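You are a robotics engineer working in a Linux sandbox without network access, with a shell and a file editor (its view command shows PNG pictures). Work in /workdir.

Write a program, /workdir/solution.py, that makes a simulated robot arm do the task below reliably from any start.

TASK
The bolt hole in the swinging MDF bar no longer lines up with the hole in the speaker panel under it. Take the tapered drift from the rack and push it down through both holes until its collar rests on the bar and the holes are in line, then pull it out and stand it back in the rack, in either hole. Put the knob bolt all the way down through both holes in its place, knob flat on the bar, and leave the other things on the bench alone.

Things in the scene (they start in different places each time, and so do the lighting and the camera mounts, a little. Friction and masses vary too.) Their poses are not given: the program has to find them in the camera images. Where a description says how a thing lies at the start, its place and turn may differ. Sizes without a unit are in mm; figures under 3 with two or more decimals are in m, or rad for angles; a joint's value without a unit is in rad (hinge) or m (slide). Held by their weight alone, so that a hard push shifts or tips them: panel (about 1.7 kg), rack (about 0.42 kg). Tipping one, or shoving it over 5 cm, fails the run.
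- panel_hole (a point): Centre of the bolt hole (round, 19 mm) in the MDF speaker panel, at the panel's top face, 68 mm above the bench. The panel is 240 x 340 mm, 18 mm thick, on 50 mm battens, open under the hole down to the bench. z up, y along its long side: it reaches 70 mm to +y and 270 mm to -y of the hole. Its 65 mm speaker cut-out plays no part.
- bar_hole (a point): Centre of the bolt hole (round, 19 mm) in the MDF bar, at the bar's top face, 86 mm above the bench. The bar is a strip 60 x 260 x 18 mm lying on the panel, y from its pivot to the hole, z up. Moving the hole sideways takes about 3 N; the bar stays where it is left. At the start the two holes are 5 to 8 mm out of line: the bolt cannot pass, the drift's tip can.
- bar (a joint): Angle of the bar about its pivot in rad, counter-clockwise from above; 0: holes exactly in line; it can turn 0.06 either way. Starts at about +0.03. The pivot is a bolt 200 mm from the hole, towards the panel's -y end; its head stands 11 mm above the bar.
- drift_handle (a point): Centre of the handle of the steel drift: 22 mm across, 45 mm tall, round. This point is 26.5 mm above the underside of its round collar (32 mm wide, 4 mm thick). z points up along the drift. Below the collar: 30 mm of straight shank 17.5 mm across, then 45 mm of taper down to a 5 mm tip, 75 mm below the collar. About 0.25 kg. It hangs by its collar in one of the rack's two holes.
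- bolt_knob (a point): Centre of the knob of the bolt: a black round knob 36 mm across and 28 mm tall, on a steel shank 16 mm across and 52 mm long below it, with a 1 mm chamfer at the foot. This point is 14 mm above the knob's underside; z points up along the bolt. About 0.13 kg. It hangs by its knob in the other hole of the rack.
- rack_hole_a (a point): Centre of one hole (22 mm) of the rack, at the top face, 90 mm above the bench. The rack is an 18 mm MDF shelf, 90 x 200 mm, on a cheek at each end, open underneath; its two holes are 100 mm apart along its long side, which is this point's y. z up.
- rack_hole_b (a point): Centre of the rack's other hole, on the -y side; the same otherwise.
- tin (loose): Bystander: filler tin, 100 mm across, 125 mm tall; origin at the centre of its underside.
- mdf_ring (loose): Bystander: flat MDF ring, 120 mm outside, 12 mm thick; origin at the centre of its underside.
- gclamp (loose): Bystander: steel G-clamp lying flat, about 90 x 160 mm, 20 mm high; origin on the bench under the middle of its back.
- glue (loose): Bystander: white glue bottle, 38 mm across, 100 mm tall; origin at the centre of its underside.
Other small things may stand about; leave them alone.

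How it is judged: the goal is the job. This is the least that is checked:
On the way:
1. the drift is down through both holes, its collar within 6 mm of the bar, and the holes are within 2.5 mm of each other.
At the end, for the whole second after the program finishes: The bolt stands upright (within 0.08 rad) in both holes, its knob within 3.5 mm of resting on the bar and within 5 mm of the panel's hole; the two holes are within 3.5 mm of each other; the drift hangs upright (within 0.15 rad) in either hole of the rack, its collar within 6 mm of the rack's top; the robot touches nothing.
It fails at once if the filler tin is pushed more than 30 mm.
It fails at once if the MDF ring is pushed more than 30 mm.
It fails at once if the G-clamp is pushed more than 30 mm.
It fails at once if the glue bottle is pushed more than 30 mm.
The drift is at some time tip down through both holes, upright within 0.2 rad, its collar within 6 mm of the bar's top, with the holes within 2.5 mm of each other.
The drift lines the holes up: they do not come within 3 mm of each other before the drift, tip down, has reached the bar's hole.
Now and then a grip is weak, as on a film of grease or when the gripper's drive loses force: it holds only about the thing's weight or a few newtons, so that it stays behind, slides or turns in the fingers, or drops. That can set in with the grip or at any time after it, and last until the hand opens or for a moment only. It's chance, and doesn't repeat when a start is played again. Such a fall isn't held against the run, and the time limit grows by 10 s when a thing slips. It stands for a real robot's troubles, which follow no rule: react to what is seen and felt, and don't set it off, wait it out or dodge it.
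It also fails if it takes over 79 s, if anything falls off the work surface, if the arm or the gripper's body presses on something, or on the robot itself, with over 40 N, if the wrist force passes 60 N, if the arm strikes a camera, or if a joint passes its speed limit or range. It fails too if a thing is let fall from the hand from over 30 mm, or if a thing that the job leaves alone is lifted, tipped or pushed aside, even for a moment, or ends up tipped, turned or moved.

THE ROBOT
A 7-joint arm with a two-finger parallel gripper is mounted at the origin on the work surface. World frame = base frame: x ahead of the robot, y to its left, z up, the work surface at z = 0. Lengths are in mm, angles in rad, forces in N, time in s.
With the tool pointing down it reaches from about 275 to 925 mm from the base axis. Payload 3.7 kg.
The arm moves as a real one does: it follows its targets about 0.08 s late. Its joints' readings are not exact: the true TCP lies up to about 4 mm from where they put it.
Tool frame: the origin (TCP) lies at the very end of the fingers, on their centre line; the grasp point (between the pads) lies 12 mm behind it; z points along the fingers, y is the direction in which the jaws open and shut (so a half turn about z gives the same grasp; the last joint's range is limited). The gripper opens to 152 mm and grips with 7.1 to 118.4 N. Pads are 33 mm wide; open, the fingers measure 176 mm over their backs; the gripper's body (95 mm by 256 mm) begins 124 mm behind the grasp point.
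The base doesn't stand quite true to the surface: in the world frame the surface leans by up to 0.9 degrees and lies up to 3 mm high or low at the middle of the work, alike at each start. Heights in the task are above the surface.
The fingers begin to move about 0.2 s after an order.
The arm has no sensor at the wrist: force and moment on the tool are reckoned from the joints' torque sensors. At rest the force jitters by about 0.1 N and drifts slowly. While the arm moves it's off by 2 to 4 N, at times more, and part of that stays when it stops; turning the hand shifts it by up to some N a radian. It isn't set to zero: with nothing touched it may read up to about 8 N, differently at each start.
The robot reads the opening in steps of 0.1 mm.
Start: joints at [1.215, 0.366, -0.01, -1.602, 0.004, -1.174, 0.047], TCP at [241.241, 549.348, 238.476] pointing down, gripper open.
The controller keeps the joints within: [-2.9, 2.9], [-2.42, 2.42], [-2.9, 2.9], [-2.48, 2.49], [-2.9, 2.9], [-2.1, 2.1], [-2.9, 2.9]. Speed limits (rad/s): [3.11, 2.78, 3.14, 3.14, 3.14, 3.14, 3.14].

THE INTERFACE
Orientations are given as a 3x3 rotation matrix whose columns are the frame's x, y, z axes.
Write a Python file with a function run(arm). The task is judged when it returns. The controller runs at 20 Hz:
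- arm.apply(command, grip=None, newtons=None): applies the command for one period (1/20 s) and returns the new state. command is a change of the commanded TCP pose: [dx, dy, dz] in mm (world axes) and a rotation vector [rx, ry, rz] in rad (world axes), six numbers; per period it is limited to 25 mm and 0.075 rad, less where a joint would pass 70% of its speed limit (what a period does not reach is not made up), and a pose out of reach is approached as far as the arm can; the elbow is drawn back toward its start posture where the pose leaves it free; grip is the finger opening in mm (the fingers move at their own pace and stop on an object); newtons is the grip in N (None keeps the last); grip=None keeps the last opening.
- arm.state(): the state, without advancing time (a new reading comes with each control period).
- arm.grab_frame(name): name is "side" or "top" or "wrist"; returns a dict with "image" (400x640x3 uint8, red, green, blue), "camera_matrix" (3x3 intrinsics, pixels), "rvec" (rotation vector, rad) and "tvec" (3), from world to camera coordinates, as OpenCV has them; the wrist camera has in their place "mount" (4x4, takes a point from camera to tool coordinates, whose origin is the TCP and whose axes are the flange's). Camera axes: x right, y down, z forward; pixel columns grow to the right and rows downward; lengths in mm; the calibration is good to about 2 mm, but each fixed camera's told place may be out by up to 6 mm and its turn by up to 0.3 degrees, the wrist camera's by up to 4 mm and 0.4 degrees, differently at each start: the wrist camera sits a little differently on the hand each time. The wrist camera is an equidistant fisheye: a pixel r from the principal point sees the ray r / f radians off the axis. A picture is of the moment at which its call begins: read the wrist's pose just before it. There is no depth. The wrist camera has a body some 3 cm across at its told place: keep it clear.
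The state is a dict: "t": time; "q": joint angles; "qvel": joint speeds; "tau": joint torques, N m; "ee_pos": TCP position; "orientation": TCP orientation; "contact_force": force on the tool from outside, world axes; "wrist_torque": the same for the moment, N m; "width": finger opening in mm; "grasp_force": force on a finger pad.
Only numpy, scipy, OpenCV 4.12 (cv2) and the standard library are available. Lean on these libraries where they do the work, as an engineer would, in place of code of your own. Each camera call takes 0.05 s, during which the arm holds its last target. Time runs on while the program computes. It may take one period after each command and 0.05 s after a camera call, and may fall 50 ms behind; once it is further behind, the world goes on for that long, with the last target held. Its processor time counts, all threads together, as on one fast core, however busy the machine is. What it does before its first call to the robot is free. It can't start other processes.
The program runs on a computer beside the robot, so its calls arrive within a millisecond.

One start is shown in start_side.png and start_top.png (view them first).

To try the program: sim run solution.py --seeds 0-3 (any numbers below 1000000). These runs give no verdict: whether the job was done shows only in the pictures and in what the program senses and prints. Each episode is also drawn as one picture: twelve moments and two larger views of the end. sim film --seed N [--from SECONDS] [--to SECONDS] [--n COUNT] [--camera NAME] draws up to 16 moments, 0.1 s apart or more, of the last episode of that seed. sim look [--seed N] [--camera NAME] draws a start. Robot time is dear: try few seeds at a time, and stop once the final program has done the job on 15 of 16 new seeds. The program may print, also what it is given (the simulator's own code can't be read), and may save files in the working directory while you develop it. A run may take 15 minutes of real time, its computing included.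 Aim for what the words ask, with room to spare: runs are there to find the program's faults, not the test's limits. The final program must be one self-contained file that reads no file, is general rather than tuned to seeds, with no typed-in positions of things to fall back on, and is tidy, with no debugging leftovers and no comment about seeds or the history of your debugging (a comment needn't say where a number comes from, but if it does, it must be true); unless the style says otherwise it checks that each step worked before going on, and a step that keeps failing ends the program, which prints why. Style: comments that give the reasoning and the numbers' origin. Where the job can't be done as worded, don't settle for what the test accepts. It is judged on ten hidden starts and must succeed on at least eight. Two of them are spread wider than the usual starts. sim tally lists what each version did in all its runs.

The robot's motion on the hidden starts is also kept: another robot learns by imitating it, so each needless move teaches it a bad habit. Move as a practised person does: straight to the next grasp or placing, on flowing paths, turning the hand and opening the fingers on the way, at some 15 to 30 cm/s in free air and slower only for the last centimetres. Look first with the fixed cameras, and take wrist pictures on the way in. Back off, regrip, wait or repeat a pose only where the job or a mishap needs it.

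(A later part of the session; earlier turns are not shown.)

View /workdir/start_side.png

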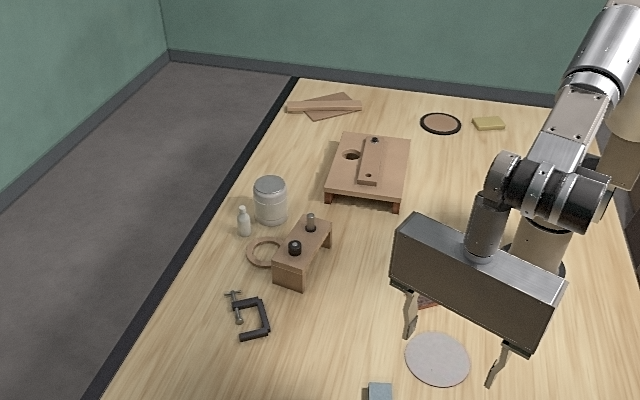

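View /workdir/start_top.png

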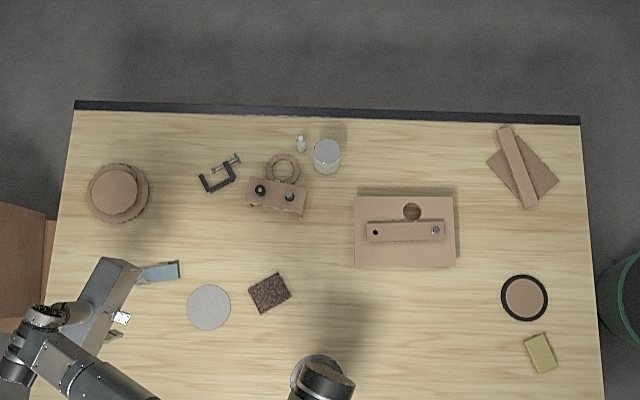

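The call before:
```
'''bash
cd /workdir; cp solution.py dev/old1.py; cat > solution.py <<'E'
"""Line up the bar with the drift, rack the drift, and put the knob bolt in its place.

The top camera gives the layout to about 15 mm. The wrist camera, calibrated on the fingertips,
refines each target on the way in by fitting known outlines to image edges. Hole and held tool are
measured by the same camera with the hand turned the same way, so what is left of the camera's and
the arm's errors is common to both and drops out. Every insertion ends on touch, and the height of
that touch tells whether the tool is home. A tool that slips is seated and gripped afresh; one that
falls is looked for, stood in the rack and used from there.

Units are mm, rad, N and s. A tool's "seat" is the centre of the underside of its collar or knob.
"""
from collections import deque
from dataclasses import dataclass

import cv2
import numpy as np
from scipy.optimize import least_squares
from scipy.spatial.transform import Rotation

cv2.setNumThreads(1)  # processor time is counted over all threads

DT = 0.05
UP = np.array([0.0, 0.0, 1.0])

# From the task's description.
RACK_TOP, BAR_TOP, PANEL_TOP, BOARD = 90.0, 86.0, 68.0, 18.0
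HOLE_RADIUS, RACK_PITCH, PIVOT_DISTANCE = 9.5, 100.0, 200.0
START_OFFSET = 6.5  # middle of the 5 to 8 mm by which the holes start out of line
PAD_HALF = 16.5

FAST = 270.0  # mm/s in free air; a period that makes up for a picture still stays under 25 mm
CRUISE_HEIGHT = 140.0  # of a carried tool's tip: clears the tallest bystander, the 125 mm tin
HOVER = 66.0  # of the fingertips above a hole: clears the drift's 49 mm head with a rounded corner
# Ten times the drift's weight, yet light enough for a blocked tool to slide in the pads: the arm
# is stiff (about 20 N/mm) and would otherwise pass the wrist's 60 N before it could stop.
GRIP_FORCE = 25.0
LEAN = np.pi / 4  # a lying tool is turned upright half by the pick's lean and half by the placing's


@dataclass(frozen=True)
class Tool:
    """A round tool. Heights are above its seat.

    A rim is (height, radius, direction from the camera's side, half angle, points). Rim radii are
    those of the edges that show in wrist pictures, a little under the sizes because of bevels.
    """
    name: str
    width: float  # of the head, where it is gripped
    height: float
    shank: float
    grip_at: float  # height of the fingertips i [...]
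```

View /workdir/pics/a.png

```text
[546.19 -61.19  14.85   4.72  -0.13] 1.2292644299999997 other None None
  [549.06 -61.23  39.04   4.75   0.28] 0.22352156257927452
   [None, array([548.32, -42.97,  26.83,   4.75,   0.  ]), array([547.65, -26.64,  22.17,   4.75,   0.  ])] [549.92 -82.37  47.67   7.89  -0.79]
[627.38 -94.24  94.23   4.9   -0.14] 1.314273621 other [799.13  63.38  14.81   2.06   0.2 ] None
  [626.09 -93.33 100.5    4.91  -0.11] 0.24338466824416027
   [array([ 630.53, -115.75,   90.88,    4.91,    0.  ]), array([622.42, -74.82,  95.66,   4.91,   0.  ]), array([619.14, -58.25,  97.6 ,   4.91,   0.  ])] [ 630.34 -114.77  100.67    8.05   -0.79]
[546.48  27.6   15.69   4.21   0.15] 1.2474329639999997 other None None
  [546.45  27.2   16.72   4.21   0.14] 0.3402750762962099
   [array([541.64,  18.53,  11.08,   4.21,   0.  ]), array([556.54,  45.39,   6.86,   4.21,   0.  ]), array([564.71,  60.11,   4.55,   4.21,   0.  ])] None
[ 479.34 -119.35   96.03    4.41    0.32] 1.2400517939999993 other None None
  [ 479.29 -119.82   92.99    4.42    0.27] 0.3076003773323344
   [array([ 476.53, -129.06,   89.  ,    4.42,    0.  ]), None, None] [ 474.87 -134.61  100.67    7.56   -0.79]
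data/r_134_6176.pkl ['171:0.51', '92:0.47', '68:0.29', '90:0.38']
data/r_244_6320.pkl ['170:0.67', '99:0.70', '88:0.76', '97:0.76']
data/r_253_6283.pkl ['253:0.71', '182:0.71', '132:0.61', '104:0.73']
data/r_263_6036.pkl ['170:0.67', '91:0.68', '79:0.68', '98:0.70']
data/r_270_6234.pkl ['215:0.73', '149:0.61', '111:0.66', '102:0.38']
data/r_295_6053.pkl ['158:0.71', '78:0.57', '92:0.64', '92:0.73']
data/r_301_6193.pkl ['236:0.71', '165:0.72', '115:0.69', '90:0.72']
data/r_329_6214.pkl ['180:0.66', '103:0.72', '66:0.52', '103:0.31']
data/r_393_6192.pkl ['262:0.62', '189:0.60', '134:0.66', '101:0.62']
data/r_393_6274.pkl ['230:0.55', '162:0.63', '117:0.60', '104:0.72']
data/r_43_6239.pkl ['173:0.72', '93:0.58', '77:0.61', '97:0.57']
data/r_455_6134.pkl ['236:0.68', '165:0.68', '120:0.59', '106:0.67']
```

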